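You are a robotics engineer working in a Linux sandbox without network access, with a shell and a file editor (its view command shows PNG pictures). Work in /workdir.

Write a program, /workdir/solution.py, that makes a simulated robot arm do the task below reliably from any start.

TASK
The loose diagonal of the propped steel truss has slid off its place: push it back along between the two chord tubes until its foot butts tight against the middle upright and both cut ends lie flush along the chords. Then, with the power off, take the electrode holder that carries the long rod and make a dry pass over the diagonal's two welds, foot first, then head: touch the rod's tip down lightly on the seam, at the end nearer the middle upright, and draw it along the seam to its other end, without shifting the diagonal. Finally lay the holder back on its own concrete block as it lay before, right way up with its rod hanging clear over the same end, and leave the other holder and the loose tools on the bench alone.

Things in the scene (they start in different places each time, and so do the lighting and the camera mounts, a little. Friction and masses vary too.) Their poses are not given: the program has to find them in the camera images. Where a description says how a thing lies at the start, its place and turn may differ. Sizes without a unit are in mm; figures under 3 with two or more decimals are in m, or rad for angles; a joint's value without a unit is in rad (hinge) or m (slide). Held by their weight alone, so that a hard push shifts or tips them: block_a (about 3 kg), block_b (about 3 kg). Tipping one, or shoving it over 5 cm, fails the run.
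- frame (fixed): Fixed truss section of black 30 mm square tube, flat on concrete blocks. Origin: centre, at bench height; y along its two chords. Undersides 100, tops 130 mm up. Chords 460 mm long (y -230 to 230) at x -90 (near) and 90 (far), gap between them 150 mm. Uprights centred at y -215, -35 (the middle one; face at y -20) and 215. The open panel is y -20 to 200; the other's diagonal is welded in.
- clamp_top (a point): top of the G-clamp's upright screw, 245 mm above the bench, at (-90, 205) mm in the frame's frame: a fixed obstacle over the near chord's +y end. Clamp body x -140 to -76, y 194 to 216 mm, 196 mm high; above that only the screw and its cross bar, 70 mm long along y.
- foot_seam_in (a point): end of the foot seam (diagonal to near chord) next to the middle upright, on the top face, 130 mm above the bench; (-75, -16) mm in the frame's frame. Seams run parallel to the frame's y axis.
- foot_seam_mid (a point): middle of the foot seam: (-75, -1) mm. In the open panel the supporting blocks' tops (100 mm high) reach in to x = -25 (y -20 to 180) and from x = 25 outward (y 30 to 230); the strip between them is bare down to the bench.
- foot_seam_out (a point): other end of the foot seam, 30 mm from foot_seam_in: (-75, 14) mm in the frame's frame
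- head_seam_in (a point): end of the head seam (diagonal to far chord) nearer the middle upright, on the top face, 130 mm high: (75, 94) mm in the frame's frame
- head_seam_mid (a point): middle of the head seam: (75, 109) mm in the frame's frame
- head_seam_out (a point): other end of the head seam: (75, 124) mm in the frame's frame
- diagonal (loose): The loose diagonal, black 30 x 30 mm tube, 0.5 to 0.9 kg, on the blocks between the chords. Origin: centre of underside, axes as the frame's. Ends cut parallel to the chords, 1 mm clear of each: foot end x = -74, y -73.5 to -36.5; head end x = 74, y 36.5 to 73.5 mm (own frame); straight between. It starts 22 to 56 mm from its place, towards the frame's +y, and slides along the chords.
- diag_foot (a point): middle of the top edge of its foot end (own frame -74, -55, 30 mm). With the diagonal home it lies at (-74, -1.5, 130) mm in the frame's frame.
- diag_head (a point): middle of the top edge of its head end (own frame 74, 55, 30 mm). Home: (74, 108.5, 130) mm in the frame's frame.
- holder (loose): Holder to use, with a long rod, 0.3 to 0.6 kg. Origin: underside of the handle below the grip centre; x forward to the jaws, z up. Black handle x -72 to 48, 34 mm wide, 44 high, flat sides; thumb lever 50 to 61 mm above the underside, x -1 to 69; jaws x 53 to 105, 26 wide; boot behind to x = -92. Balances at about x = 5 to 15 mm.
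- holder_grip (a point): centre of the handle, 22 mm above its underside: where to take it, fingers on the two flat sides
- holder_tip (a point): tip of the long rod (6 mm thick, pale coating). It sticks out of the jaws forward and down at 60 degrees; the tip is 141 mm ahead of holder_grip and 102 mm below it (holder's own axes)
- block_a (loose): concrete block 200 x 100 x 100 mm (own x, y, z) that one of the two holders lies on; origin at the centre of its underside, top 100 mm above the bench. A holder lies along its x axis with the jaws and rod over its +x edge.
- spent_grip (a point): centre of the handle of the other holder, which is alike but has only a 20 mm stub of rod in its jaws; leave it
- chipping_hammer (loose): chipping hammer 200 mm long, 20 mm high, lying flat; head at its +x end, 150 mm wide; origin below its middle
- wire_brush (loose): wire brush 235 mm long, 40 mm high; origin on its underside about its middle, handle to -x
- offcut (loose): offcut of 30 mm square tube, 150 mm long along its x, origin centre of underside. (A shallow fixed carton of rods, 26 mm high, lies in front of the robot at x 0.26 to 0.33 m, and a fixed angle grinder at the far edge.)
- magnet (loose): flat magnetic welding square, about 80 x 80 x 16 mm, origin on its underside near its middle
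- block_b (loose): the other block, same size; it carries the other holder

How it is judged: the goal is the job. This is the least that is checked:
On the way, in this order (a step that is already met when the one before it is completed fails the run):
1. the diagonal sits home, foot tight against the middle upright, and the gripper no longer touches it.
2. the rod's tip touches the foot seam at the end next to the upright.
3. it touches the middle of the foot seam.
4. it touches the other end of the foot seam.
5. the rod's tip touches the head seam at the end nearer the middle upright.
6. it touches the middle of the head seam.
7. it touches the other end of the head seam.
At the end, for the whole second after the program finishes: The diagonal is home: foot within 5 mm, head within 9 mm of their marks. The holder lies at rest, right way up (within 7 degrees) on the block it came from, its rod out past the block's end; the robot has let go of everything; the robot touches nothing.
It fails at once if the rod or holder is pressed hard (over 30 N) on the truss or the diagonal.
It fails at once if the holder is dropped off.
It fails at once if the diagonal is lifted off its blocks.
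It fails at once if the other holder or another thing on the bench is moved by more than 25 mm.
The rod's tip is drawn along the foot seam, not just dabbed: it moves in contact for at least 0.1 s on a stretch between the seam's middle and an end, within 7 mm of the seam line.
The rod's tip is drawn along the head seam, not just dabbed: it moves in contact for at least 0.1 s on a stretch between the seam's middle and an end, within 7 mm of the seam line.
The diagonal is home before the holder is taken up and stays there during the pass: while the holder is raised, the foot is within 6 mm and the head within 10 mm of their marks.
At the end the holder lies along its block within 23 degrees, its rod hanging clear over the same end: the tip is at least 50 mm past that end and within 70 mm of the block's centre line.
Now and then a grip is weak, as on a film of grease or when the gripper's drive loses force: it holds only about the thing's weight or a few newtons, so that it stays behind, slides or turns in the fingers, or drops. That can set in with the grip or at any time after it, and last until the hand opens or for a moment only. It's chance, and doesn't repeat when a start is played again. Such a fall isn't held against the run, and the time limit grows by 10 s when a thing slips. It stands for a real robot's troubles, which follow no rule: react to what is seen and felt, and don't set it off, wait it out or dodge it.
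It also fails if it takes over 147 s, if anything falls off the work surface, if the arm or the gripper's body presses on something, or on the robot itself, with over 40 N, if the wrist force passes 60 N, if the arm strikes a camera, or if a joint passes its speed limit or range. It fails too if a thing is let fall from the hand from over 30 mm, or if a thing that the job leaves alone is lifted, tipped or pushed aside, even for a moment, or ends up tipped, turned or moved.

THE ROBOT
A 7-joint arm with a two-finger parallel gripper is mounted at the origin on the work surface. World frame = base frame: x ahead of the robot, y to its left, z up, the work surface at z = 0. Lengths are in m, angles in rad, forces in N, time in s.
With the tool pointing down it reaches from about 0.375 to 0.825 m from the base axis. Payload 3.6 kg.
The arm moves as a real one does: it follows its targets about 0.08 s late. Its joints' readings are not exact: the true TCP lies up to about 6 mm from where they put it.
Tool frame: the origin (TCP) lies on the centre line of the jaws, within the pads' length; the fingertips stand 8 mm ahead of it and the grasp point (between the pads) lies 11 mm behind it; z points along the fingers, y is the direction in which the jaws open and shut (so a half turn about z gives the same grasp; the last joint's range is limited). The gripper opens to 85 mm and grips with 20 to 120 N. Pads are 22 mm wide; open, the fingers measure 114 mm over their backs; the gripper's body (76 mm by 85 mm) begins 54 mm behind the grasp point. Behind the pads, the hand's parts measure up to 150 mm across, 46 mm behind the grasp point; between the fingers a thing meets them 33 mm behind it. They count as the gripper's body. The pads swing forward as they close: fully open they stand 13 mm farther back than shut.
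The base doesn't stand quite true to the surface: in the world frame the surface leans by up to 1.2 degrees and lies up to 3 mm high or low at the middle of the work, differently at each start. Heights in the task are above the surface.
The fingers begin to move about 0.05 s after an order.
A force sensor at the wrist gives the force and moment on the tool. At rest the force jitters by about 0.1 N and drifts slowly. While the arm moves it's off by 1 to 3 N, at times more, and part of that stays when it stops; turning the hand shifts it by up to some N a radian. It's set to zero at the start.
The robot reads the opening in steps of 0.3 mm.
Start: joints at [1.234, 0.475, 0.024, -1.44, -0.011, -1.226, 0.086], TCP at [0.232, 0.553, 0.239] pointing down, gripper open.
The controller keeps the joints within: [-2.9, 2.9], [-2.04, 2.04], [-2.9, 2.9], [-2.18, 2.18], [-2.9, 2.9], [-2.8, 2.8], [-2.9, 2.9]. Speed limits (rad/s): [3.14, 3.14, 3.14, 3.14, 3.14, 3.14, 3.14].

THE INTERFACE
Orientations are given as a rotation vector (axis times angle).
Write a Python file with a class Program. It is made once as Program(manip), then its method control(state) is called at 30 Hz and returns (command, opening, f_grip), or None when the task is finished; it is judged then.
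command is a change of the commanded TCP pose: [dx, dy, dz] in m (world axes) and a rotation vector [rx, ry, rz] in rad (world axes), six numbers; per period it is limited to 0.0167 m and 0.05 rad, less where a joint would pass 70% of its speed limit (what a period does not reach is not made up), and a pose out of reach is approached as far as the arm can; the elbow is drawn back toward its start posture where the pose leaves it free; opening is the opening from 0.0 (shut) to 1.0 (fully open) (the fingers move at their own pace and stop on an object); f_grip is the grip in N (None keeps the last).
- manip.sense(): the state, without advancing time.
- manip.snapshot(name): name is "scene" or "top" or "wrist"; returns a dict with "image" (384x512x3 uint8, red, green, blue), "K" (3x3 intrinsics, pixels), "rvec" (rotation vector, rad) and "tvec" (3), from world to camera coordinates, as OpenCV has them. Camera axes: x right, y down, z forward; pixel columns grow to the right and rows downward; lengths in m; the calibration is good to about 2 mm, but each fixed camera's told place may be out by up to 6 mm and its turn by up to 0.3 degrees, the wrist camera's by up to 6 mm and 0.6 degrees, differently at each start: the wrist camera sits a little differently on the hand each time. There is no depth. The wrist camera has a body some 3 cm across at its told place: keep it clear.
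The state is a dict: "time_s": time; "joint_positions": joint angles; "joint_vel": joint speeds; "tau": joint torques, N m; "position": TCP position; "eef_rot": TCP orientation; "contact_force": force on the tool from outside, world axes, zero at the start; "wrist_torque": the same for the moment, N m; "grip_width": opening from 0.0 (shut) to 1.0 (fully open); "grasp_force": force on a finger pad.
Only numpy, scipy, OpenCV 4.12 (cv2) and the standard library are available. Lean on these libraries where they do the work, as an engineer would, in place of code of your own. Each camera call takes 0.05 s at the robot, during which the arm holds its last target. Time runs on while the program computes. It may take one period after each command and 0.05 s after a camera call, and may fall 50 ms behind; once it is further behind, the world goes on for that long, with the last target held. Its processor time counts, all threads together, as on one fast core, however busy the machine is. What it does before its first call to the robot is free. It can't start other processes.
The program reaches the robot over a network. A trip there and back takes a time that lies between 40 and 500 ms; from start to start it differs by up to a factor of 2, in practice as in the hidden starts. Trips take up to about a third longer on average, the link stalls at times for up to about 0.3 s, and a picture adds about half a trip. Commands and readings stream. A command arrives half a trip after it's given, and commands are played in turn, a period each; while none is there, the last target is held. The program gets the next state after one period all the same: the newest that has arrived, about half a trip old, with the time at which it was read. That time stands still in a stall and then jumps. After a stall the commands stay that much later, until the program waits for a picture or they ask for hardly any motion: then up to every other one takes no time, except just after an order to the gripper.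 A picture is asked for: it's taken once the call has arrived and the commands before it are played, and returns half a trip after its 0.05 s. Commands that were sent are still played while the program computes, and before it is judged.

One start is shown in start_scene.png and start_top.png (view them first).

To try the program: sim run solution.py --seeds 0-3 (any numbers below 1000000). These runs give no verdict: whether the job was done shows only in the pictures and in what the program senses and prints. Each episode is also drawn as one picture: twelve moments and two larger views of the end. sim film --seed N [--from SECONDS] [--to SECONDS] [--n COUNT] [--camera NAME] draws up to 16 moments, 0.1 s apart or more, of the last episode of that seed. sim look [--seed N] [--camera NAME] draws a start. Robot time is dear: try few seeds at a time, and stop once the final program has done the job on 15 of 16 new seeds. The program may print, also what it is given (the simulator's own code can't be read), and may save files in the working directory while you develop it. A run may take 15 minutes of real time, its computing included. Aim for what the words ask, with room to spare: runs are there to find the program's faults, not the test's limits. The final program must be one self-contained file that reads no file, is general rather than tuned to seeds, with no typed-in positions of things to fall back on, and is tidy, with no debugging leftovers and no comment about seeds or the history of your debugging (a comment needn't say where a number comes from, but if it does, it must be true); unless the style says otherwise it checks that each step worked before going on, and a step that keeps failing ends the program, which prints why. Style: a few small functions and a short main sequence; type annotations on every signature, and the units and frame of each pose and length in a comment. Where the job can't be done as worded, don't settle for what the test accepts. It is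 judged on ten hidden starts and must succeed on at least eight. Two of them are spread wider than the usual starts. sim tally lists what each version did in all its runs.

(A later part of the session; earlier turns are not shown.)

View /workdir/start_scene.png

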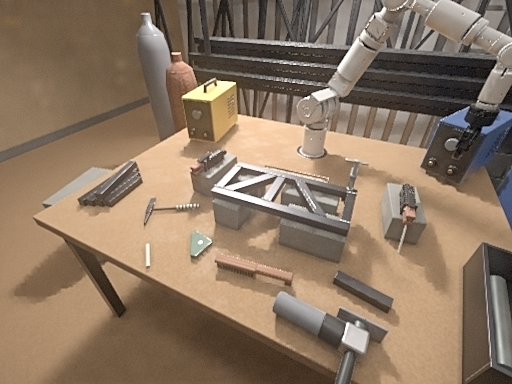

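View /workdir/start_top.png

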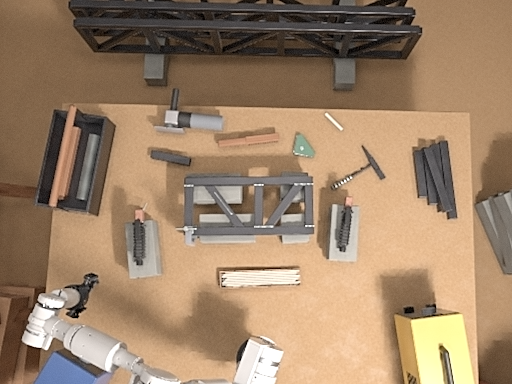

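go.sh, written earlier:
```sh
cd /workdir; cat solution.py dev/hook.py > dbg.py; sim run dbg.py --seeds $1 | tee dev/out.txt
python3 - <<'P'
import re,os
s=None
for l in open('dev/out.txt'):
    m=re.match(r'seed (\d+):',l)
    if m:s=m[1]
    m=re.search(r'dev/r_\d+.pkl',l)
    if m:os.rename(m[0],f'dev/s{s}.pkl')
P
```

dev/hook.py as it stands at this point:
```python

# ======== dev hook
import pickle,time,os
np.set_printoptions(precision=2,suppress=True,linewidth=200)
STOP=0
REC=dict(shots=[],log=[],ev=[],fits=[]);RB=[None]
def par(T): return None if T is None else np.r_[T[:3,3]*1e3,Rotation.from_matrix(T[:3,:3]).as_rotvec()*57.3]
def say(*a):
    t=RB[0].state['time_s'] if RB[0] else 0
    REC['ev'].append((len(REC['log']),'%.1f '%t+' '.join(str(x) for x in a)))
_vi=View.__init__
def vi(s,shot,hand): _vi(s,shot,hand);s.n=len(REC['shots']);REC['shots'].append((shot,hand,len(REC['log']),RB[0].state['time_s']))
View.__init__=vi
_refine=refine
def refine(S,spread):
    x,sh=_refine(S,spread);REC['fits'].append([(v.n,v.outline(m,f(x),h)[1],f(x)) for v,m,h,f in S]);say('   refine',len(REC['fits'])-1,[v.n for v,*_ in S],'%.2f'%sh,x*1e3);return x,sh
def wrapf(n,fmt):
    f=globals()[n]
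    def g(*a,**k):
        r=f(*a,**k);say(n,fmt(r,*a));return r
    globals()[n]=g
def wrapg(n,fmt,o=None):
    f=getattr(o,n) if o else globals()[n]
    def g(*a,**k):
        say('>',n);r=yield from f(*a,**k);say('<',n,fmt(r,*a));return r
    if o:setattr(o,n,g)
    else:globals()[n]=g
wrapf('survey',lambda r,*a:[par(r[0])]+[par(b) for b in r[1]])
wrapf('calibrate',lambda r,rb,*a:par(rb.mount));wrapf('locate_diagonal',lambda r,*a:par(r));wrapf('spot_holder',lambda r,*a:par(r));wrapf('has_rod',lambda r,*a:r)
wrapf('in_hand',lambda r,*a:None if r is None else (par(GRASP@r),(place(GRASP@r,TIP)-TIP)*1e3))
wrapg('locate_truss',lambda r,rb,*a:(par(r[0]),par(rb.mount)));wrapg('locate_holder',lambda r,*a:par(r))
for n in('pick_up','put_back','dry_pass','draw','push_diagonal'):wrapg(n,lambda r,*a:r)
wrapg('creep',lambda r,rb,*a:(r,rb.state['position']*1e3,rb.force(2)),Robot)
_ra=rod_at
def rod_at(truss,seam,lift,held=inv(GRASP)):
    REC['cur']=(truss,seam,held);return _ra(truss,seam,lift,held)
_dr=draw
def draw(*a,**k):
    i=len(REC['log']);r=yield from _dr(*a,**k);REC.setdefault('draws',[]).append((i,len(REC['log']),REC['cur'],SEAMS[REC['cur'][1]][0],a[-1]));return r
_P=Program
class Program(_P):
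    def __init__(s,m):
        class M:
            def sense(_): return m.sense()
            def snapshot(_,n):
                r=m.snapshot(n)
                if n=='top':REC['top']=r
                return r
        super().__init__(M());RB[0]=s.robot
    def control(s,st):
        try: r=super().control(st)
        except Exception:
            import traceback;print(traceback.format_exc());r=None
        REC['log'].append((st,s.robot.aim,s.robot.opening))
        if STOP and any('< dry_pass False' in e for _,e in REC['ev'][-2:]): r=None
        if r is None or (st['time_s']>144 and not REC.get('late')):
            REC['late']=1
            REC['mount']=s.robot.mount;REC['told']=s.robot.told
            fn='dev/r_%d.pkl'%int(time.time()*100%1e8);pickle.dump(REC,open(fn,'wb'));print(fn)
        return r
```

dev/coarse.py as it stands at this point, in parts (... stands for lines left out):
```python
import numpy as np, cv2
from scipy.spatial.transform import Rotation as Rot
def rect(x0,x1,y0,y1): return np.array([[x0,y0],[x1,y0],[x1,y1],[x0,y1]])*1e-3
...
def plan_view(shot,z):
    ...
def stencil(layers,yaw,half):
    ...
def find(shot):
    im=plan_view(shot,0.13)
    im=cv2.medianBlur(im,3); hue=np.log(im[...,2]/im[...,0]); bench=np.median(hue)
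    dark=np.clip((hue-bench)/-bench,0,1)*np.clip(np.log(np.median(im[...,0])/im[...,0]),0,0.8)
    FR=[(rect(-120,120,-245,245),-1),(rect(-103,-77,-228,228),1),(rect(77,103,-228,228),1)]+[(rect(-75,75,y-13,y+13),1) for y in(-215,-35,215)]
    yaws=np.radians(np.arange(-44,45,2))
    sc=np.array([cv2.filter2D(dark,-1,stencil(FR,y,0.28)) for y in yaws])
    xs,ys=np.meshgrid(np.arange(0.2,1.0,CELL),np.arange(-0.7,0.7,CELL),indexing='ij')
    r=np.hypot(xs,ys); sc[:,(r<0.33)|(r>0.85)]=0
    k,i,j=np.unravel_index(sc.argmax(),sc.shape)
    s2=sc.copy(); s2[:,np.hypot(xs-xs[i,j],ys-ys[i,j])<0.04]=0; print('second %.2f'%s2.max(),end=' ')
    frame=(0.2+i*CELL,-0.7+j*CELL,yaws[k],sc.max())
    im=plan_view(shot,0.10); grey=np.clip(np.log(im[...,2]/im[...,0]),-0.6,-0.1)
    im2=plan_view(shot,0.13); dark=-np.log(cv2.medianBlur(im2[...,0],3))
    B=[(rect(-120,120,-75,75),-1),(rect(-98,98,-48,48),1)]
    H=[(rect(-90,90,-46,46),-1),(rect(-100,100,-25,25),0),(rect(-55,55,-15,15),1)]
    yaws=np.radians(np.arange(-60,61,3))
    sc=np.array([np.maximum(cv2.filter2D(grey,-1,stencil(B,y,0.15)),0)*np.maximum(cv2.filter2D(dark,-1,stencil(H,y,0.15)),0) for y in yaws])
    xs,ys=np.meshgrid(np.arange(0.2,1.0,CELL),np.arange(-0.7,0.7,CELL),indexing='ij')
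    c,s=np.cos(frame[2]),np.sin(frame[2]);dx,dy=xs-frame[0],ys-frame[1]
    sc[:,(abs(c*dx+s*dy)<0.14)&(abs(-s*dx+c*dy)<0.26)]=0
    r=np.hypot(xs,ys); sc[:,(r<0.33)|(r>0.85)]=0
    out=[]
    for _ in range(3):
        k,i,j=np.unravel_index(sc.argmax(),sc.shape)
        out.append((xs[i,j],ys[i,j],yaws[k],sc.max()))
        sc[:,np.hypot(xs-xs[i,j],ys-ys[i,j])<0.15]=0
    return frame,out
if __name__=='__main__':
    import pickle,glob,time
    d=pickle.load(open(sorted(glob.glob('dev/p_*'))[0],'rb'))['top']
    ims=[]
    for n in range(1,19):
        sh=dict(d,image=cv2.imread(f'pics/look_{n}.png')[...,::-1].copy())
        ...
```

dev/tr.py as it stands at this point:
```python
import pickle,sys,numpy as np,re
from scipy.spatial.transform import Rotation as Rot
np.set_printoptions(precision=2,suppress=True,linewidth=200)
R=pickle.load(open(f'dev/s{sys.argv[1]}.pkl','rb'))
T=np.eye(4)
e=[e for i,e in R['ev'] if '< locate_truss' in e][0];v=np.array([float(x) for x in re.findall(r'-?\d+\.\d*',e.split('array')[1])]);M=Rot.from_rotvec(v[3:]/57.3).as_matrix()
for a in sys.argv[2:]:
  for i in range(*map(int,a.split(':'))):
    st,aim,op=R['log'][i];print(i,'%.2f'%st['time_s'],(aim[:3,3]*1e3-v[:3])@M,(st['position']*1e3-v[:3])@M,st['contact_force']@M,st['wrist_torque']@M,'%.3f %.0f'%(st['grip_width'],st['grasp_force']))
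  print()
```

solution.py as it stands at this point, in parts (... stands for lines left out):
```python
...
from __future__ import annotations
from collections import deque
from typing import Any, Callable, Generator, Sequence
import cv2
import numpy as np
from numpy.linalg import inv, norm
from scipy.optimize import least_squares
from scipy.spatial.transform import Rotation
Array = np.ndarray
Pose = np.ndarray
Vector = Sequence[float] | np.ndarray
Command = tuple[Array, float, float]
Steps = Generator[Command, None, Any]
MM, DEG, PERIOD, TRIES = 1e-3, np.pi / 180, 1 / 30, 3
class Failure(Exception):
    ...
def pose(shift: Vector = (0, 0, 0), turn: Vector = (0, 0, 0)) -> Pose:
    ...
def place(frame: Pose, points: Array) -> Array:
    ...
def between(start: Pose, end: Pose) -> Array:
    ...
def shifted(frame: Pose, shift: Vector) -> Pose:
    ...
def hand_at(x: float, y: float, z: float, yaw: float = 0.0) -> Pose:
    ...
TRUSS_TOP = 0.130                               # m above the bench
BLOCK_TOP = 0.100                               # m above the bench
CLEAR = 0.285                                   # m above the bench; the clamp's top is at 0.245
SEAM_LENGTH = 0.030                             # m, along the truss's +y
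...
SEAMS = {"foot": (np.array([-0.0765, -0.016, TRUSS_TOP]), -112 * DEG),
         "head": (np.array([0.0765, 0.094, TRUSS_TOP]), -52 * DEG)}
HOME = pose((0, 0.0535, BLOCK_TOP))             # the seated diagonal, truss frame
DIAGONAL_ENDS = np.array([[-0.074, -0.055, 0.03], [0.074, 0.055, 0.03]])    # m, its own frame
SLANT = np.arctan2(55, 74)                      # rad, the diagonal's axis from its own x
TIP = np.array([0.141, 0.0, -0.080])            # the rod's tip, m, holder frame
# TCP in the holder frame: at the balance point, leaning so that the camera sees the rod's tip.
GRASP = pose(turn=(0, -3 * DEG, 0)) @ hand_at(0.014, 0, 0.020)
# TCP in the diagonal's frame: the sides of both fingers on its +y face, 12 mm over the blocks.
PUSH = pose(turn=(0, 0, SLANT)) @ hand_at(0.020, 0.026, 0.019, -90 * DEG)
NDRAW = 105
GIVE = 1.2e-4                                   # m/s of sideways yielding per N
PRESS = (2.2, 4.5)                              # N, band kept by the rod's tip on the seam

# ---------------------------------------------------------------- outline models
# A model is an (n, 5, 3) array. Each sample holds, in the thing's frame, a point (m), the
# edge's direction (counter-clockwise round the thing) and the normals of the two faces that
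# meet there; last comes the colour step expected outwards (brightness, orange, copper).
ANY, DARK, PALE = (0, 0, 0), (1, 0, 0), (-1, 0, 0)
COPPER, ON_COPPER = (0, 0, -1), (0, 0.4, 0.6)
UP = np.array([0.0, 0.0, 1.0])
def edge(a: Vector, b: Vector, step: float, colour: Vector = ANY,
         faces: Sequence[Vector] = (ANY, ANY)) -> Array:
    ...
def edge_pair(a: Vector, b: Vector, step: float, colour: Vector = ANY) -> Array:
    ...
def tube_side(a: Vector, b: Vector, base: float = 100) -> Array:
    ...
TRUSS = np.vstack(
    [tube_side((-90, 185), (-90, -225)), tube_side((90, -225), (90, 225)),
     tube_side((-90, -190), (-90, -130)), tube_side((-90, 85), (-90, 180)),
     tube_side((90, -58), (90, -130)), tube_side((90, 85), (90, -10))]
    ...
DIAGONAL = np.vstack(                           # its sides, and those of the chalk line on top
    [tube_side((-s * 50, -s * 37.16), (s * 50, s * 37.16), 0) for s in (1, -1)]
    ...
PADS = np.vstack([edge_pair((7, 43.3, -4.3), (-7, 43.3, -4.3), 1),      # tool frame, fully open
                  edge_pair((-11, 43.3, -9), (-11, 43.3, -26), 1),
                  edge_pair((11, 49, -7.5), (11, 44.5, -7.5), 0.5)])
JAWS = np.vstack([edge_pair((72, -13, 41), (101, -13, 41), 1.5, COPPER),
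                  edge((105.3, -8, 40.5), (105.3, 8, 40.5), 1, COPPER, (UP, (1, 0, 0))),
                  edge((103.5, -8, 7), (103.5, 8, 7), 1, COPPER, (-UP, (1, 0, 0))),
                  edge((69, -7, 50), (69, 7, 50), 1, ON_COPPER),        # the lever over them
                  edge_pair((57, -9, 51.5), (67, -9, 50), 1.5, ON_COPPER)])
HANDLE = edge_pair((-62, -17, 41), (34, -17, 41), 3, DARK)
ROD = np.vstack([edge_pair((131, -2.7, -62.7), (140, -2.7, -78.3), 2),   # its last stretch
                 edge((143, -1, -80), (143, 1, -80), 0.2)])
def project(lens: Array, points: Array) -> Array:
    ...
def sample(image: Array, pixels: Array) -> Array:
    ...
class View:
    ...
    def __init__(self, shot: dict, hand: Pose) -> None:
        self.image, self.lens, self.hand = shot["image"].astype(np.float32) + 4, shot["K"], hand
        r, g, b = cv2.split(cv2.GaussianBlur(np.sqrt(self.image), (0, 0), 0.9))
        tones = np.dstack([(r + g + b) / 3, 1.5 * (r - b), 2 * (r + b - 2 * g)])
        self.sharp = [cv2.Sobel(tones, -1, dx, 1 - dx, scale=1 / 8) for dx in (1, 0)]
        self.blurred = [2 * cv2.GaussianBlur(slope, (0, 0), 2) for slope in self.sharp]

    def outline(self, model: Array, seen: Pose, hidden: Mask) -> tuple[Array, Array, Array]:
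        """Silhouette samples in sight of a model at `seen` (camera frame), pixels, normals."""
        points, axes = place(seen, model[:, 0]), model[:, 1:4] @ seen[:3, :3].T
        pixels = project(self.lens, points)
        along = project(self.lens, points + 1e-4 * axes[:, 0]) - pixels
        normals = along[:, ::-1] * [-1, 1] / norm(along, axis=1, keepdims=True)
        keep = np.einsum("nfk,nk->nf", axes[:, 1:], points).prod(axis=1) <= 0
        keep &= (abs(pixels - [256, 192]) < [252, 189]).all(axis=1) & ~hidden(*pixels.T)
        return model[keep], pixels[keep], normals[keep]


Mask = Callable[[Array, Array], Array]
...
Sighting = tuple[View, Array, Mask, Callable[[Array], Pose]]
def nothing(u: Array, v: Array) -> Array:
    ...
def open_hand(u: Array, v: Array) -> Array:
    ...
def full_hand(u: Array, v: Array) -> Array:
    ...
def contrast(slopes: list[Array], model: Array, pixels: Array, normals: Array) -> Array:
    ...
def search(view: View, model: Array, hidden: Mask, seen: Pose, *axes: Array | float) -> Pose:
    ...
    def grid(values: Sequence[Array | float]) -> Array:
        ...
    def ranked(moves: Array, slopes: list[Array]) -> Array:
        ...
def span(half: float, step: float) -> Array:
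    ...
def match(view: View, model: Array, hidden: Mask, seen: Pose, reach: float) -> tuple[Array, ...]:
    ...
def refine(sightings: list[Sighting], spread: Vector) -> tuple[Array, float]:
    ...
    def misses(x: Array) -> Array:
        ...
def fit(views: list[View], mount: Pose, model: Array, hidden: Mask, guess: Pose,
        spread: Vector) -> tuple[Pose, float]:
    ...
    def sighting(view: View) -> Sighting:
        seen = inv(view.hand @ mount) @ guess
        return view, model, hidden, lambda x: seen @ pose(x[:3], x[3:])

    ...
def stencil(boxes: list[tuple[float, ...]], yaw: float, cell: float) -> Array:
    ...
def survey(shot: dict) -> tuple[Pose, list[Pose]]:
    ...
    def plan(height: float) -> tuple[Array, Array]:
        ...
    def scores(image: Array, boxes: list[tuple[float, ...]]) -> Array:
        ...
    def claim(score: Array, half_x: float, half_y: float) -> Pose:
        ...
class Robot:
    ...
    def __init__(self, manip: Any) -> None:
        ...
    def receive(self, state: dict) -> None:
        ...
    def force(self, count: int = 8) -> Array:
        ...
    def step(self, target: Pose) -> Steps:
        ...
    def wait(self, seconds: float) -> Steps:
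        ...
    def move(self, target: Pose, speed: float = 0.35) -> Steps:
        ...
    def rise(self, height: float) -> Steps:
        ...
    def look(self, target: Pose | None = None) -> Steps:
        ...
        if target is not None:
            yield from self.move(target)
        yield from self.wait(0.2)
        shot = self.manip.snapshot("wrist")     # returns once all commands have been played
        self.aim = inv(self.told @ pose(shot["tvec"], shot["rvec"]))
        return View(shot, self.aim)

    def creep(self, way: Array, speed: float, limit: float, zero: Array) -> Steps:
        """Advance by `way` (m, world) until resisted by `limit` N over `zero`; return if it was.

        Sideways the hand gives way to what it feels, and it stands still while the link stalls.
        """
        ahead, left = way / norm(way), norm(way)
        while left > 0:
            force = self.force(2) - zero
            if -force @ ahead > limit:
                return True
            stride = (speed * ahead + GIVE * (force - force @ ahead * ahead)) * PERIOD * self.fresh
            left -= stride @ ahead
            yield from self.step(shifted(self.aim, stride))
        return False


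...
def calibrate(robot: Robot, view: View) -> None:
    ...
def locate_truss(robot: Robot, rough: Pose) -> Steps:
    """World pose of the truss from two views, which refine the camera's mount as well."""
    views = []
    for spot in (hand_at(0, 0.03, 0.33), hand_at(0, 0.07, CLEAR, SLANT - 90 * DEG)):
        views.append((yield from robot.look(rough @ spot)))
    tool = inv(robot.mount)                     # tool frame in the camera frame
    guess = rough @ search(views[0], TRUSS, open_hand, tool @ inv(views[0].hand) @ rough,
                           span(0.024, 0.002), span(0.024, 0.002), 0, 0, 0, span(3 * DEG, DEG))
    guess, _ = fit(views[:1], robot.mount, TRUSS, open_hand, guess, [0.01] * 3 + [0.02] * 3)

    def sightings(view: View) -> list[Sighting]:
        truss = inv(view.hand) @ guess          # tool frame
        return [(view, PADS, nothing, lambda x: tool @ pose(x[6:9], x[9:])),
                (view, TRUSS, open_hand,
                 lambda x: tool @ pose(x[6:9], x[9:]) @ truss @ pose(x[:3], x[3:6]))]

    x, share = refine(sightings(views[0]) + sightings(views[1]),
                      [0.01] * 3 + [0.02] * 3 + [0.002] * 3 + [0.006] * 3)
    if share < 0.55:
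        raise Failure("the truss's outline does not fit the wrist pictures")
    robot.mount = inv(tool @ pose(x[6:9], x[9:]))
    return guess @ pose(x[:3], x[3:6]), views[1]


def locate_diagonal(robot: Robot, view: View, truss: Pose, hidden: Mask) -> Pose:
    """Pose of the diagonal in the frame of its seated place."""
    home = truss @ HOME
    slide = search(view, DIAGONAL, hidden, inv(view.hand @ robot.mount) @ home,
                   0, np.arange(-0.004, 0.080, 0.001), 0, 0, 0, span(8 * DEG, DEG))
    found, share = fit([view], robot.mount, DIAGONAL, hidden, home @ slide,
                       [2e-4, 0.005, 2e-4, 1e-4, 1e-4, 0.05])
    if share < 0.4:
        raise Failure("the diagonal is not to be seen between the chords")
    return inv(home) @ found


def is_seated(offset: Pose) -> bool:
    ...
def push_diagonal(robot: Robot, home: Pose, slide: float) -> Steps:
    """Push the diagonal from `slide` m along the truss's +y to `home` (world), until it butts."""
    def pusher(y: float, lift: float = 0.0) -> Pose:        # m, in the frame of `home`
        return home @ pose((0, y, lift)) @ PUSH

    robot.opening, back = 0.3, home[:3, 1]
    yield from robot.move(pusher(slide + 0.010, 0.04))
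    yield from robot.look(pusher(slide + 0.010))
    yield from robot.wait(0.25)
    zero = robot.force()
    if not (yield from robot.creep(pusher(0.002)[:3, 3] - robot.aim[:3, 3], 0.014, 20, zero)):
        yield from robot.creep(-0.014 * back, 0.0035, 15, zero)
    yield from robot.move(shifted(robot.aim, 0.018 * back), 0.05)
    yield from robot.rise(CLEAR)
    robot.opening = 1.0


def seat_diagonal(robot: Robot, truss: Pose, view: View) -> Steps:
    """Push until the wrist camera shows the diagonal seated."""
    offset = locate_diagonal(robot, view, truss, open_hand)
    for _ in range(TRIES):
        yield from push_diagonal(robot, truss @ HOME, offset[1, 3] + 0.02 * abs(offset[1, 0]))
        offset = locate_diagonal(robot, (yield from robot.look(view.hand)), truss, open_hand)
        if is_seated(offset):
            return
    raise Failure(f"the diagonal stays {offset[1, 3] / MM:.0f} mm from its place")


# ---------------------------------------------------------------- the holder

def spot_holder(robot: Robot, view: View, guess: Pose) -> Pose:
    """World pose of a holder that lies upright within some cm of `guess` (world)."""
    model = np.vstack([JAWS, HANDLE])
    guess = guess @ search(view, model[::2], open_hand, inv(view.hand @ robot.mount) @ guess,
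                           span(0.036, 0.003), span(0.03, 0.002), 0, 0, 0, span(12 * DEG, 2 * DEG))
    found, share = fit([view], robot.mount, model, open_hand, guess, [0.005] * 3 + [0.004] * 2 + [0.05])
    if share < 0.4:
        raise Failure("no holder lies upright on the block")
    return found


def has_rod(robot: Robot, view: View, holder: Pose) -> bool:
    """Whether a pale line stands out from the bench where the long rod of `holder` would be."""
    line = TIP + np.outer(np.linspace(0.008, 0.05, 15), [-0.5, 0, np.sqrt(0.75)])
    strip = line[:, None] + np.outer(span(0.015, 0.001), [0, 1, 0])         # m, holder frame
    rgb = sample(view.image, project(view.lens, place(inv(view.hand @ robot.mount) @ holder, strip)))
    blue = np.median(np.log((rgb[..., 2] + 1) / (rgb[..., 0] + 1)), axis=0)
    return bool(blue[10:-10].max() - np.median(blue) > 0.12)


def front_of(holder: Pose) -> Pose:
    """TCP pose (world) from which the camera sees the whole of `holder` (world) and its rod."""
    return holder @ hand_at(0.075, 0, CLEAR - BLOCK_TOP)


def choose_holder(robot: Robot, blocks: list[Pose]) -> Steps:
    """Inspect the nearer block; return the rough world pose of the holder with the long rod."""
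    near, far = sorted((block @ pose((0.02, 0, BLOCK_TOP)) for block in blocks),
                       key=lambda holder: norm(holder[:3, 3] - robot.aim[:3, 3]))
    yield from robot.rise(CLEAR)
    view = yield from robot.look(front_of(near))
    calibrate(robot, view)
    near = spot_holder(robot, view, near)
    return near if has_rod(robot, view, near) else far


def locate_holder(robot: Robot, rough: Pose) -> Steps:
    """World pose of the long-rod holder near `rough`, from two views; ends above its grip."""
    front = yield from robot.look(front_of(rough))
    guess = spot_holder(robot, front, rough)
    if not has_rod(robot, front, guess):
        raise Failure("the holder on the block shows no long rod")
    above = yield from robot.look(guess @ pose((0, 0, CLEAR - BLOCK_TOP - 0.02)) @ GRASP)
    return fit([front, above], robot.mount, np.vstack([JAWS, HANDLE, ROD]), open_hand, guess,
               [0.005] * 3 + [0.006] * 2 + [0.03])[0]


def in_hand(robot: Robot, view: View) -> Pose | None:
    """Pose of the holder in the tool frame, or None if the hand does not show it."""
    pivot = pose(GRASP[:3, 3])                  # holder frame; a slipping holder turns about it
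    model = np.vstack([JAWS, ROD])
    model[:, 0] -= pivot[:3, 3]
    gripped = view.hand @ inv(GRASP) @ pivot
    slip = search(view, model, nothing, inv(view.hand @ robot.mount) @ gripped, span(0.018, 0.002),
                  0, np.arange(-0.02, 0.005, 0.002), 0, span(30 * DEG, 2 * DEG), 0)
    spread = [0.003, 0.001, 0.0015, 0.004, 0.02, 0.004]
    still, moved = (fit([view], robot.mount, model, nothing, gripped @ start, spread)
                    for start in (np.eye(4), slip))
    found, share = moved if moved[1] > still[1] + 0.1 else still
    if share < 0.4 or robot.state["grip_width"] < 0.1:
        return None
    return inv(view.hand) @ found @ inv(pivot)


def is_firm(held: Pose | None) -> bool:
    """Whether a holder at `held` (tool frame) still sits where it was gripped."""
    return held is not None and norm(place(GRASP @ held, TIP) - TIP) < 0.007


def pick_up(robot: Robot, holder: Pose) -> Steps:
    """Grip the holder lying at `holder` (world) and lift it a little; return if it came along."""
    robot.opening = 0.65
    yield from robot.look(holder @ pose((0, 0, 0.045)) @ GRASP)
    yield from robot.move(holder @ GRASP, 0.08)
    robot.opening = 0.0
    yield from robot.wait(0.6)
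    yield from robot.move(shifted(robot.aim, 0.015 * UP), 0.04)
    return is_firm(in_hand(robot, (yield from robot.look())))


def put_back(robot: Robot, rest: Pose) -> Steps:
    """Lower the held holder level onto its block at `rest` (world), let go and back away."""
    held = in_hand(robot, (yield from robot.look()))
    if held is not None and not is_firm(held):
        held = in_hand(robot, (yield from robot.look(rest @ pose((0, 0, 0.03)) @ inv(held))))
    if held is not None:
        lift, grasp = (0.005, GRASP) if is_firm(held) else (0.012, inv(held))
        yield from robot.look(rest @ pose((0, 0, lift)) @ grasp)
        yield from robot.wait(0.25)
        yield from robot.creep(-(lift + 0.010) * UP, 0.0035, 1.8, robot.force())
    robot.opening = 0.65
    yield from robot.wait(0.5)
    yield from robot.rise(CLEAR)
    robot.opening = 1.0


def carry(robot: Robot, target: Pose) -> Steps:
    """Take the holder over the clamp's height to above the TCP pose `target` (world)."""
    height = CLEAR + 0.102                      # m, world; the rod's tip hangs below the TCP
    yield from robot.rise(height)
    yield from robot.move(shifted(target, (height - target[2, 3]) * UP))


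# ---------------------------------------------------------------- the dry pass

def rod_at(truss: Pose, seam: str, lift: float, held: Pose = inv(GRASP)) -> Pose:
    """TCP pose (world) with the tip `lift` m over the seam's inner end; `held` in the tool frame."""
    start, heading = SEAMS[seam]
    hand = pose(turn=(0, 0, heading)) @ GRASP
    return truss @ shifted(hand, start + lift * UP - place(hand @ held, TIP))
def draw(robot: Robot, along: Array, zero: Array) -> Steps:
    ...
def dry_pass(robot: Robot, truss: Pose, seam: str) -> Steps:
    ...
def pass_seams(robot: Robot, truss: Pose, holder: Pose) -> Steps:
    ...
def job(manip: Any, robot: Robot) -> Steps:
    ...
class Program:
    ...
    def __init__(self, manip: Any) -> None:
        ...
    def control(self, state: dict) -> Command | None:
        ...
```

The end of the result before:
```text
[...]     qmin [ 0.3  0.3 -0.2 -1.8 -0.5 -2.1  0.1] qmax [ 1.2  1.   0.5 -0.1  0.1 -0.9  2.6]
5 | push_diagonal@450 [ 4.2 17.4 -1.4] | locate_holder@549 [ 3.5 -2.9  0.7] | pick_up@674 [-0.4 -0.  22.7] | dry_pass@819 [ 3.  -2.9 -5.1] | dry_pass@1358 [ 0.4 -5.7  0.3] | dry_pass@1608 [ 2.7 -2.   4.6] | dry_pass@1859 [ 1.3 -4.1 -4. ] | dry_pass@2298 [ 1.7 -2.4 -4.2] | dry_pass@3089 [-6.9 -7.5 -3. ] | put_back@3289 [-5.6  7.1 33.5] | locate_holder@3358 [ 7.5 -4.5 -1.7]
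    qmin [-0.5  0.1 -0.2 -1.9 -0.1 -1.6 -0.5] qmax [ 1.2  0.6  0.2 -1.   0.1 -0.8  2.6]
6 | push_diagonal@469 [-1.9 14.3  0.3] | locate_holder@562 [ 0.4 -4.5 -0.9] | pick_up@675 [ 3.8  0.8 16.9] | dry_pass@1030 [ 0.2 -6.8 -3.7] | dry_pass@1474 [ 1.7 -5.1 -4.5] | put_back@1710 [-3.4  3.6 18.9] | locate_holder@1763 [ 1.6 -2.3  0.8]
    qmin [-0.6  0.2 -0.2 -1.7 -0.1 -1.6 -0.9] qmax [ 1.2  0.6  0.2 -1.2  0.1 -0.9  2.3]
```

```bash
cd /workdir; python3 dev/tr.py 3 1495:1535:2 | cut -c1-125; python3 - <<'E'
import pickle,numpy as np
from scipy.optimize import least_squares
from scipy.spatial.transform import Rotation as Rot
L=[l[0] for s in (3,4,5) for l in pickle.load(open(f'dev/s{s}.pkl','rb'))['log'][::5]]
P=np.array([s['position'] for s in L]);Z=Rot.from_rotvec([s['eef_rot'] for s in L]).as_matrix()[:,:,2];q=np.array([s['joint_positions'][3] for s in L])
f=lambda x:np.linalg.norm(P-x[0]*Z-[0,0,x[1]],axis=1)-np.sqrt(x[2]**2+x[3]**2+2*x[2]*x[3]*np.cos(q))
r=least_squares(f,[.3,.3,.45,.4]);print(r.x,np.abs(r.fun).max())
for z in(.12,.23,.285,.387):
  print(z,[round(float(np.sqrt(max(0,r.x[2]**2+r.x[3]**2+2*r.x[2]*r.x[3]*np.cos(a)-(z+r.x[0]-r.x[1])**2))),3) for a in(0,.5,2.18)])
E
```

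```text
1495 61.13 [-30.44  53.48 391.18] [-11.05 187.59 391.86] [-0.51 -0.71 -3.11] [ 0.05  0.01 -0.01] 0.383 120
1497 61.22 [-33.55  31.87 391.44] [-13.32 170.53 392.15] [-0.71 -1.11 -5.1 ] [ 0.04  0.01 -0.  ] 0.383 120
1499 61.31 [-36.75   9.71 391.71] [-16.21 149.18 392.49] [-0.32 -0.58 -4.18] [ 0.02  0.02 -0.01] 0.383 120
1501 61.35 [-40.   -12.83 391.99] [-17.62 138.63 392.66] [-1.17 -1.04 -3.42] [ 0.02  0.02 -0.01] 0.383 120
1503 61.35 [-43.28 -35.61 392.26] [-17.62 138.63 392.66] [-1.17 -1.04 -3.42] [ 0.02  0.02 -0.01] 0.383 120
1505 61.35 [-46.57 -58.46 392.54] [-17.62 138.63 392.66] [-1.17 -1.04 -3.42] [ 0.02  0.02 -0.01] 0.383 120
1507 61.51 [-49.85 -81.24 392.82] [-23.67  94.37 393.32] [ 0.5  -1.74 -3.11] [ 0.03  0.03 -0.01] 0.383 120
1509 61.58 [ -53.1  -103.79  393.09] [-26.62  74.01 393.62] [-0.29 -1.78 -2.18] [ 0.02  0.02 -0.  ] 0.383 120
1511 61.69 [ -56.3  -125.94  393.36] [-30.37  46.66 394.71] [-0.18 -5.42 -4.13] [-0.51  0.05 -0.02] 0.383 120
1513 61.75 [ -59.41 -147.56  393.62] [-30.44  50.71 393.7 ] [ 0.62 -0.58 -4.85] [ 0.02  0.01 -0.03] 0.383 120
1515 61.82 [ -62.43 -168.49  393.88] [-31.11  40.07 393.51] [ 1.78  1.78 -4.66] [ 0.25 -0.08  0.01] 0.383 120
1517 61.91 [ -65.32 -188.59  394.12] [-36.44   6.4  394.33] [ 0.06 -0.93 -3.52] [-0.04  0.   -0.01] 0.383 120
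1519 61.97 [ -68.08 -207.72  394.35] [-39.84 -13.93 394.55] [ 0.24 -1.95 -5.8 ] [-0.02  0.06 -0.02] 0.383 120
1521 62.03 [ -70.68 -225.76  394.57] [-43.37 -36.72 394.88] [ 0.32 -1.89 -3.99] [ 0.   -0.02 -0.01] 0.383 120
1523 62.08 [ -73.1  -242.57  394.78] [-46.97 -53.69 395.04] [ 0.67 -1.59 -5.39] [-0.04 -0.01 -0.01] 0.383 120
1525 62.15 [ -75.33 -258.05  394.97] [-50.97 -76.   395.26] [-1.26 -0.8  -3.6 ] [-0.01  0.04 -0.01] 0.383 120
1527 62.23 [ -77.36 -272.09  395.14] [ -54.13 -101.06  395.74] [ 1.33 -3.55 -4.64] [-0.    0.04 -0.01] 0.383 120
1529 62.29 [ -79.16 -284.59  395.29] [ -56.99 -123.2   396.11] [ 1.08 -1.4  -4.82] [-0.04  0.04 -0.01] 0.383 120
1531 62.36 [ -80.73 -295.47  395.42] [ -59.99 -144.74  396.4 ] [-0.8  -0.39 -5.71] [-0.04  0.04 -0.  ] 0.383 120
1533 62.44 [ -82.05 -304.65  395.53] [ -63.56 -170.61  396.7 ] [ 0.67  0.51 -4.25] [-0.05  0.05 -0.  ] 0.383 120

[0.29482565 0.22487867 0.44865542 0.44862987] 0.021912298151522513
0.12 [0.877, 0.848, 0.369]
0.23 [0.846, 0.816, 0.287]
0.285 [0.824, 0.794, 0.215]
0.387 [0.772, 0.74, 0.0]
```

```bash
cd /workdir; python3 - <<'E'
s=open('solution.py').read()
def rep(a,b,new):
    global s
    i=s.index(a);j=s.index(b,i);s=s[:i]+new+s[j:]
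s=s.replace("NDRAW = 105\n","")
rep("    def move(","    def creep(",'''    def move(self, target: Pose, speed: float = 0.3) -> Steps:
        """Move the TCP smoothly and straight to `target` (world), at up to `speed` m/s."""
        start, change = self.aim, between(self.aim, target)
        length = norm(change[:3])
        seconds = np.pi / 2 * max(length / speed, norm(change[3:]) / 1.2, 1.5 * length ** 0.5, 0.1)
        for angle in np.linspace(0, np.pi, int(seconds / PERIOD) + 2)[1:]:
            part = change * (1 - np.cos(angle)) / 2
            waypoint = pose(turn=part[3:]) @ start
            waypoint[:3, 3] = start[:3, 3] + part[:3]
            yield from self.step(waypoint)

    def rise(self, height: float) -> Steps:
        """Bring the TCP straight up to `height` (m, world) if it is lower."""
        if self.aim[2, 3] < height - 0.002:
            yield from self.move(shifted(self.aim, (height - self.aim[2, 3]) * UP))

    def look(self, target: Pose | None = None, settle: float = 0.25) -> Steps:
        """Go to `target` (TCP, world), rest `settle` s and return a wrist View.

        The arm stops a little off its target, so later moves start from where the picture was taken.
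        """
        if target is not None:
            yield from self.move(target)
        yield from self.wait(settle)
        shot = self.manip.snapshot("wrist")     # returns once all commands have been played
        self.aim = inv(self.told @ pose(shot["tvec"], shot["rvec"]))
        return View(shot, self.aim)

''')
s=s.replace("yield from robot.look(pusher(slide + 0.010))","yield from robot.look(pusher(slide + 0.010), 0.4)")
rep("# ---------------------------------------------------------------- the holder","def in_hand(",'''# ---------------------------------------------------------------- the holder

def has_rod(robot: Robot, view: View, holder: Pose) -> bool:
    """Whether a pale line stands out from the bench where the long rod of `holder` (world) goes."""
    line = TIP + np.outer(np.linspace(0.008, 0.05, 15), [-0.5, 0, np.sqrt(0.75)])
    strip = line[:, None] + np.outer(span(0.015, 0.001), [0, 1, 0])         # m, holder frame
    rgb = sample(view.image, project(view.lens, place(view.sees(robot.mount, holder), strip))) + 1
    blue = np.median(np.log(rgb[..., 2] / rgb[..., 0]), axis=0)
    return bool(blue[10:-10].max() - np.median(blue) > 0.12)


def spot_holder(robot: Robot, view: View, guess: Pose) -> Pose:
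    """World pose of a holder that lies upright within some cm of `guess` (world)."""
    model = np.vstack([JAWS, HANDLE])
    guess = guess @ search(view, model[::2], open_hand, view.sees(robot.mount, guess),
                           span(0.036, 0.003), span(0.03, 0.002), 0, 0, 0, span(16 * DEG, 2 * DEG))
    found, share = fit([view], robot.mount, model, open_hand, guess, RESTING)
    if share < 0.45:
        raise Failure("no holder lies upright on the block")
    return found


def front_of(holder: Pose) -> Pose:
    """TCP pose (world) from which the camera sees the whole of `holder` (world) and its rod."""
    return holder @ hand_at(0.07, 0, CLEAR - BLOCK_TOP)


def choose_holder(robot: Robot, blocks: list[Pose]) -> Steps:
    """Inspect the nearer block; return the rough world pose of the holder with the long rod."""
    near, far = sorted((block @ pose((0.025, 0, BLOCK_TOP)) for block in blocks),
                       key=lambda holder: norm(holder[:3, 3] - robot.aim[:3, 3]))
    yield from robot.rise(CLEAR)
    view = yield from robot.look(front_of(near))
    calibrate(robot, view)
    near = spot_holder(robot, view, near)
    return near if has_rod(robot, view, near) else far


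def locate_holder(robot: Robot, rough: Pose) -> Steps:
    """World pose of the long-rod holder lying near `rough` (world), and the view that shows it."""
    view = yield from robot.look(front_of(rough))
    holder = spot_holder(robot, view, rough)
    if not has_rod(robot, view, holder):
        raise Failure("the holder on the block shows no long rod")
    return holder, view


''')
s=s.replace("inv(view.hand @ robot.mount) @ gripped","view.sees(robot.mount, gripped)").replace("inv(view.hand @ robot.mount) @ home","view.sees(robot.mount, home)").replace("inv(view.hand @ mount) @ guess","view.sees(mount, guess)").replace("tool @ inv(views[0].hand) @ rough","views[0].sees(robot.mount, rough)")
s=s.replace("    def outline(self","""    def sees(self, mount: Pose, thing: Pose) -> Pose:
        \"\"\"`thing` (world) in the frame of the camera, which sits at `mount` (tool frame).\"\"\"
        return inv(self.hand @ mount) @ thing

    def outline(self""")
s=s.replace("GIVE = ","RESTING = [0.005] * 3 + [0.005] * 2 + [0.05]    # m, rad: doubt in a lying holder's six axes\nGIVE = ")
rep("def pick_up(","def put_back(",'''def pick_up(robot: Robot, holder: Pose, front: View) -> Steps:
    """Grip the holder at `holder` (world), seen in `front`, and lift it a little.

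    Returns the world pose it lay at and whether it came along.
    """
    yield from robot.move(holder @ pose((0, 0, CLEAR - BLOCK_TOP - GRASP[2, 3])) @ GRASP)
    robot.opening = 0.65
    close = yield from robot.look(holder @ pose((0, 0, 0.045)) @ GRASP, 0.4)
    holder, _ = fit([front, close], robot.mount, np.vstack([JAWS, HANDLE, ROD]), open_hand,
                    holder, RESTING)
    yield from robot.move(holder @ GRASP, 0.08)
    robot.opening = 0.0
    yield from robot.wait(0.6)
    yield from robot.move(shifted(robot.aim, 0.015 * UP), 0.04)
    return holder, is_firm(in_hand(robot, (yield from robot.look())))


''')
s=s.replace("yield from robot.look(rest @ pose((0, 0, lift)) @ grasp)","yield from robot.look(rest @ pose((0, 0, lift)) @ grasp, 0.4)").replace("UP, 0.0035, 1.8,","UP, 0.002, 1.5,").replace("(0.005, GRASP) if is_firm(held) else (0.012","(0.0045, GRASP) if is_firm(held) else (0.010")
rep("def carry(","# ------",'''def carry(robot: Robot, target: Pose) -> Steps:
    """Take the holder, its tip above the clamp, to over the TCP pose `target` (world)."""
    height, reach = CLEAR + 0.1, 0.72           # m: the TCP's height, and the arm's reach up there
    for end in (robot.aim.copy(), target.copy()):
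        end[:3, 3] = *end[:2, 3] * min(1, reach / norm(end[:2, 3])), height
        yield from robot.move(end, 0.25)


''')
rep("def draw(","class Program",'''def draw(robot: Robot, end: Pose, zero: Array) -> Steps:
    """Draw the touching tip until the TCP is over `end` (world); return if it kept contact.

    `zero` is the wrist force (N, world axes) with the tip in the air.
    """
    start, sink, presses = robot.aim, 0.0, []   # sink: m lowered to keep up the force
    along = end[:3, 3] - robot.state["position"]
    along -= along @ UP * UP
    shares = deque(np.r_[np.zeros(15), np.linspace(0, 1, 105), np.ones(27)])    # one per period
    while shares and sink < 0.004:              # sinking further, the holder turns in the fingers
        if robot.fresh:
            press = (robot.force(3) - zero)[2]
            presses.append(press)
            sink += (4e-4 * max(PRESS[0] - press, 0) - 1.5e-4 * max(press - PRESS[1], 0)) * PERIOD
            yield from robot.step(shifted(start, shares.popleft() * along - sink * UP))
        else:
            yield from robot.step(robot.aim)
    arrived = norm((end[:3, 3] - robot.state["position"])[:2]) < 0.005
    return not shares and arrived and np.mean(np.array(presses) > 0.6) > 0.9


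def dry_pass(robot: Robot, truss: Pose, seam: str) -> Steps:
    """Touch down on a seam of `truss` (world) and draw along it; return whether that worked."""
    view = yield from robot.look(rod_at(truss, seam, 0.015))
    held = in_hand(robot, view)
    for _ in range(TRIES):
        if not is_firm(held):
            break
        truss, _ = fit([view], robot.mount, TRUSS, full_hand, truss, [5e-4] * 3 + [1e-4] * 3)
        start = rod_at(truss, seam, 0.003, held)
        yield from robot.look(start, 0.5)
        yield from robot.move(start)
        yield from robot.wait(0.1)
        zero, end = robot.force(), shifted(start, SEAM_LENGTH * truss[:3, 1])
        touched = yield from robot.creep(-0.010 * UP, 0.0014, 0.6, zero)
        drawn = touched and (yield from draw(robot, end, zero))
        view = yield from robot.look(shifted(robot.aim, 0.018 * UP))
        held = in_hand(robot, view)
        if drawn and is_firm(held):
            return True
    return False


def pass_seams(robot: Robot, truss: Pose, holder: Pose) -> Steps:
    """Take the holder near `holder` (world), pass over both seams and lay it back.

    After a slip it is laid on its block, gripped afresh, and the open seams are done.
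    """
    seams, rest = list(SEAMS), None
    holder, view = yield from locate_holder(robot, holder)
    for _ in range(TRIES):
        holder, lifted = yield from pick_up(robot, holder, view)
        rest = holder if rest is None else rest
        if lifted and seams:
            yield from carry(robot, rod_at(truss, seams[0], 0))
            while seams and (yield from dry_pass(robot, truss, seams[0])):
                seams.pop(0)
            yield from carry(robot, rest @ GRASP)
        yield from put_back(robot, rest)
        holder, view = yield from locate_holder(robot, rest)
        astray = norm(place(holder, TIP)[:2] - place(rest, TIP)[:2]) > 0.015
        if not seams and not astray:
            return
        print(f"gripping the holder again; seams left: {seams}")
    raise Failure(f"the holder keeps slipping; seams left: {seams}")


def job(manip: Any, robot: Robot) -> Steps:
    """The main sequence."""
    rough_truss, blocks = survey(manip.snapshot("top"))
    holder = yield from choose_holder(robot, blocks)
    truss, view = yield from locate_truss(robot, rough_truss)
    yield from seat_diagonal(robot, truss, view)
    yield from pass_seams(robot, truss, holder)
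    if not is_seated(locate_diagonal(robot, (yield from robot.look(view.hand)), truss)):
        raise Failure("the diagonal shifted during the pass")
    print("done")


''')
s=s.replace("truss: Pose, hidden: Mask) -> Pose:","truss: Pose) -> Pose:").replace("DIAGONAL, hidden,","DIAGONAL, open_hand,").replace(", truss, open_hand)",", truss)")
open('solution.py','w').write(s)
s=open('dev/hook.py').read()
s=s.replace("wrapg('locate_holder',lambda r,*a:par(r))","wrapg('locate_holder',lambda r,*a:par(r[0]));wrapg('pick_up',lambda r,*a:(par(r[0]),r[1]))").replace("in('pick_up',","in(")
s=s.replace("wrapf('has_rod',lambda r,*a:r)","""
def rodv(r,robot,view,holder):
    line=TIP+np.outer(np.linspace(0.008,0.05,15),[-0.5,0,np.sqrt(0.75)]);strip=line[:,None]+np.outer(span(0.015,0.001),[0,1,0])
    rgb=sample(view.image,project(view.lens,place(view.sees(robot.mount,holder),strip)))+1;blue=np.median(np.log(rgb[...,2]/rgb[...,0]),axis=0)
    return r,round(float(blue[10:-10].max()-np.median(blue)),2)
wrapf('has_rod',rodv)""").replace("calibrate',lambda r,rb,*a:par(rb.mount));","calibrate',lambda r,rb,*a:par(rb.mount));").replace("par(r));\ndef rodv","par(r))\ndef rodv")
open('dev/hook.py','w').write(s)
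E
cat > dev/cl.py <<'E'
import sys,pickle,glob;sys.path.insert(0,'.')
from solution import *
np.set_printoptions(precision=0,suppress=True)
d=pickle.load(open(sorted(glob.glob('dev/p_*'))[0],'rb'))['top']
for n in range(1,19):
    T,B=survey(dict(d,image=cv2.imread(f'pics/look_{n}.png')[...,::-1].copy()))
    b=max(B,key=lambda b:b[1,3])@pose((.04,0,0));print(n,T[:2,3]*1e3,round(np.degrees(np.arctan2(T[1,0],T[0,0]))),'bar end in grip frame',place(inv(b)@T,np.array([-.09,.24,0]))[:2]*1e3,'corner',place(inv(b)@T,np.array([-.14,.216,0]))[:2]*1e3)
E
python3 dev/cl.py
cat > dev/sum.py <<'E'
import sys,pickle,re;sys.path.insert(0,'.')
from solution import *
np.set_printoptions(precision=1,suppress=True,linewidth=250)
for s in sys.argv[1:]:
    try:R=pickle.load(open(f'dev/s{s}.pkl','rb'))
    except Exception: print(s,'no log');continue
    E=[e for i,e in R['ev']];num=lambda e:np.array([float(x) for x in re.findall(r'-?\d+\.\d*',e)])
    print('==',s,'t=%.0f'%R['log'][-1][0]['time_s'],'truss',[num(e)[[1,2,3,6]] for e in E if '< locate_truss' in e],'cam',R['mount'][:3,3]*1e3,'rod',[e.split('has_rod')[1] for e in E if 'has_rod' in e][:2])
    print('  shares',' '.join(re.search(r'\] (\d\.\d\d)',e)[1][1:] for e in E if 'refine' in e))
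    print('  diag y,yaw',*[num(e)[[2,6]] for e in E if 'locate_diagonal' in e],' tip in hand',*[num(e)[7:] if 'None' not in e else None for e in E if 'in_hand' in e])
    H=[num(e)[[1,2,3,6]] for e in E if '< locate_holder' in e or '< pick_up' in e];print('  holder',*H)
    for i,j,(T,seam,held),p0,zero in R.get('draws',[]):
        L=[l[0] for l in R['log'][i:j+8]];p0=p0.copy();p0[0]=np.sign(p0[0])*.075
        P=np.array([place(inv(T)@pose(st['position'],st['eef_rot'])@held,TIP)-p0 for st in L])*1e3;N=np.array([st['contact_force']-zero for st in L])[:,2]
        print('  ',seam,'land',P[0],'end',P[-1],'x %.1f..%.1f'%(P[:,0].min(),P[:,0].max()),'N %.1f..%.1f touch %.2f'%(N[5:].min(),N.max(),(N>.6).mean()))
E
bash dev/go.sh 7-12 | grep -v -E "drawn|dev/r|printed"; python3 dev/sum.py 7 8 9 10 11 12
```

```text
1 [624. -56.] 12 bar end in grip frame [ 114. -232.] corner [  68. -264.]
2 [544.  84.] -12 bar end in grip frame [   0. -167.] corner [ -55. -163.]
3 [536. -44.] 0 bar end in grip frame [ -57. -149.] corner [-112. -159.]
4 [584.  56.] -12 bar end in grip frame [158. -64.] corner [104. -80.]
5 [556. 116.] -6 bar end in grip frame [ 14. -95.] corner [-41. -88.]
6 [548. -28.] -3 bar end in grip frame [-33. -76.] corner [-86. -95.]
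7 [568.  84.] -9 bar end in grip frame [138. -17.] corner [ 88. -41.]
8 [544. -24.] 6 bar end in grip frame [  76. -184.] corner [  40. -226.]
9 [592. -72.] 9 bar end in grip frame [-159. -210.] corner [-214. -217.]
10 [ 628. -104.] -12 bar end in grip frame [ 183. -295.] corner [ 132. -317.]
11 [ 596. -124.] -12 bar end in grip frame [ 107. -126.] corner [  53. -137.]
12 [560.  36.] -9 bar end in grip frame [  8. -88.] corner [ -46. -101.]
13 [548. -48.] -6 bar end in grip frame [   9. -248.] corner [ -46. -255.]
14 [608. 112.] 6 bar end in grip frame [ 47. -87.] corner [   9. -128.]
15 [540.  80.] -12 bar end in grip frame [ 44. -74.] corner [-11. -75.]
16 [552.  36.] -3 bar end in grip frame [ 88. -84.] corner [ 33. -94.]
17 [608. -28.] -6 bar end in grip frame [ 56. -84.] corner [   3. -103.]
18 [544. -68.] -12 bar end in grip frame [  67. -110.] corner [  12. -118.]
seed 7: ran (80.14 s, 2.08 s of it while the program computed)
  peaks (forces smoothed over 0.04 s; joint_speed as a share of its limit): {'wrist_N': 17.87, 'joint_speed': 0.39}
    done
seed 8: ran (85.01 s, 2.21 s of it while the program computed)
  peaks (forces smoothed over 0.04 s; joint_speed as a share of its limit): {'wrist_N': 18.02, 'joint_speed': 0.49}
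    done
seed 9: ran (82.48 s, 2.23 s of it while the program computed)
  peaks (forces smoothed over 0.04 s; joint_speed as a share of its limit): {'wrist_N': 19.6, 'joint_speed': 0.47}
    done
seed 10: ran (83.57 s, 2.03 s of it while the program computed)
  peaks (forces smoothed over 0.04 s; joint_speed as a share of its limit): {'wrist_N': 17.94, 'joint_speed': 0.39}
    done
seed 11: ran (83.86 s, 2.0 s of it while the program computed)
  peaks (forces smoothed over 0.04 s; joint_speed as a share of its limit): {'wrist_N': 18.17, 'joint_speed': 0.39}
    done
seed 12: ran (80.55 s, 2.05 s of it while the program computed)
  peaks (forces smoothed over 0.04 s; joint_speed as a share of its limit): {'wrist_N': 17.93, 'joint_speed': 0.39}
    done
6 run
== 7 t=78 truss [array([562.5, 113.8,   2.8,  -6.8])] cam [  68.7   -3.4 -133.4] rod [' (True, 0.27)', ' (True, 0.28)']
  shares .91 .81 .91 .90 .79 .84 .79 .83 .00 .00 .85 .85 .95 .84 .86 .97 .95 .98 .93 .93 .00 .00 .83 .92
  diag y,yaw [50.8 -0.2] [-1.2 -0.9] [-1.1 -0.9]  tip in hand [ 0.7  0.1 -1.6] [ 0.7 -0.  -0.7] [ 0.7  0.1 -1.1] [ 0.7  0.4 -0.8] [ 0.7  0.5 -0.8] [ 0.7  0.3 -1.5]
  holder [353.7 400.9 103.6 -10.7] [353.9 401.3 103.2 -10.7] [353.8 402.4 102.7 -10.6]
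   foot land [-1.4  0.  -1.4] end [-1.2 30.3 -2.9] x -3.2..-0.6 N 0.1..5.7 touch 0.98
   head land [ 2.3  0.6 -0.9] end [ 1.5 30.4 -2.5] x 1.5..3.7 N 1.7..5.3 touch 1.00
== 8 t=83 truss [array([539.9, -24.6,  -0.5,   7.5])] cam [  70.7   -3.5 -133.1] rod [' (False, 0.01)', ' (True, 0.24)']
  shares .96 .92 .92 .88 .92 .87 .87 .85 .98 .99 .88 .86 .92 .92 .92 .88 .85 .77 .89 .86 .94 .86 .83 .86
  diag y,yaw [35.5 -0.1] [-1.3 -0.8] [-1.4 -0.8]  tip in hand [ 1.1  0.1 -1.3] [ 1.6  0.2 -0.7] [ 1.6 -0.2 -0.7] [ 1.6 -0.  -0.8] [ 1.5 -0.  -0.4] [ 1.1  0.5 -1.4]
  holder [ 456.4 -363.3  101.1   -3.5] [ 456.3 -363.1   99.    -3.6] [ 455.8 -362.8   97.5   -3.5]
   foot land [-0.8  0.1 -0.9] end [-1.2 30.6 -1.8] x -2.9..-0.6 N 1.2..4.5 touch 1.00
   head land [ 3.   0.4 -1.4] end [ 1.7 30.4 -2.5] x 1.6..3.8 N 1.2..4.9 touch 1.00
== 9 t=80 truss [array([594.3, -61.4,  -1. ,   7.1])] cam [  70.2   -8.  -132.6] rod [' (False, 0.0)', ' (True, 0.22)']
  shares .00 .82 .89 .86 .91 .97 .86 .82 .95 .99 .79 .75 .92 .86 .86 .99 .00 .96 .99 .98 .93 .94 .84 .95
  diag y,yaw [52.   0.1] [-0.7 -0.6] [-0.8 -0.4]  tip in hand [ 0.9  0.6 -2. ] [ 1.2  0.6 -1.3] [ 0.9  0.3 -1.2] [ 1.2  0.2 -2.1] [ 1.2  0.2 -2.1] [ 0.9  0.5 -1.5]
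  holder [ 380.4 -316.   102.7  -17.2] [ 380.8 -316.8  103.6  -17.2] [ 380.9 -316.9  105.3  -17. ]
   foot land [-0.3 -0.1  0.2] end [-1.9 30.4 -0.8] x -3.3..-0.3 N 1.9..5.0 touch 1.00
   head land [ 2.7  0.3 -1.2] end [ 1.8 30.2 -1.9] x 1.7..4.0 N 0.9..3.6 touch 1.00
== 10 t=81 truss [array([ 606.7, -101.7,   -0.7,   -8.7])] cam [  72.6   -2.4 -137. ] rod [' (True, 0.2)', ' (True, 0.18)']
  shares .97 .90 .80 .89 .97 .91 .84 .81 .99 .99 .94 .93 .96 .96 .96 .97 .97 .96 .98 .98 .00 .99 .88 .93
  diag y,yaw [27.9  0.1] [-0.9 -0.7] [-1.1 -0.6]  tip in hand [ 0.1 -0.2 -1.6] [ 0.7 -0.  -0.5] [ 0.  -0.2 -1.1] [-0.1 -0.1 -0.9] [-0.1 -0.2 -1.1] [ 0.1  0.2 -2.3]
  holder [403.5 467.1 107.2  -8.6] [402.9 467.1 104.5  -8.6] [403.  468.1 107.   -8.6]
   foot land [-1.3  0.1  1.1] end [-1.3 30.4 -0.2] x -3.0..-0.8 N 1.2..4.6 touch 1.00
   head land [ 3.   0.6 -0.3] end [ 1.8 30.2 -1.5] x 1.8..4.1 N 1.1..4.8 touch 1.00
== 11 t=81 truss [array([ 593.1, -103.6,   -2.8,  -11.5])] cam [  73.2   -7.2 -136.7] rod [' (True, 0.27)', ' (True, 0.3)']
  shares .86 .83 .75 .81 .84 .93 .88 .81 .96 .96 .88 .88 .93 .95 .96 .92 .90 .74 .93 .93 .00 .00 .88 .92
  diag y,yaw [51.2 -0.3] [-1.9 -0.9] [-2.4 -0.8]  tip in hand [-1.1 -0.1 -1.3] [-0.4 -0.1 -1. ] [-0.3 -0.3 -1.3] [-0.7 -0.2 -0.3] [-0.6 -0.2 -0.4] [-0.7  0.3 -1.9]
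  holder [431.1 285.6  97.    6.1] [429.7 285.1  90.7   6.2] [430.1 286.9  93.5   6.3]
   foot land [-1.4  0.1  2. ] end [-1.4 30.9  1. ] x -2.9..-1.3 N 0.7..5.1 touch 1.00
   head land [ 2.3  0.5 -1.1] end [ 1.3 32.6 -1.8] x 1.3..2.9 N 1.4..5.0 touch 1.00
== 12 t=78 truss [array([557.5,  41.4,  -0.2,  -7.9])] cam [  67.3   -6.2 -130.7] rod [' (True, 0.34)', ' (True, 0.33)']
  shares .93 .77 .86 .90 .88 .83 .82 .81 .85 .90 .88 .87 .86 .92 .90 .86 .86 .00 .90 .92 .87 .89 .83 .84
  diag y,yaw [30.1  0.1] [-1.6 -0.8] [-1.8 -0.5]  tip in hand [ 0.1  0.3 -3. ] [ 0.5  0.7 -2.4] [ 0.5  0.7 -2.5] [ 0.4  0.3 -3. ] [ 0.4  0.3 -3. ] [ 0.3  0.3 -3.1]
  holder [474.8 382.   98.3   3.3] [475.1 381.5  95.2   3.3] [473.8 384.   96.4   3.4]
   foot land [-1.4  0.1  0. ] end [-1.5 30.4 -0.9] x -3.7..-0.8 N 1.0..4.5 touch 1.00
   head land [ 2.   0.6 -1.1] end [ 1.4 30.7 -2.2] x 1.4..2.9 N 1.4..5.2 touch 1.00
```

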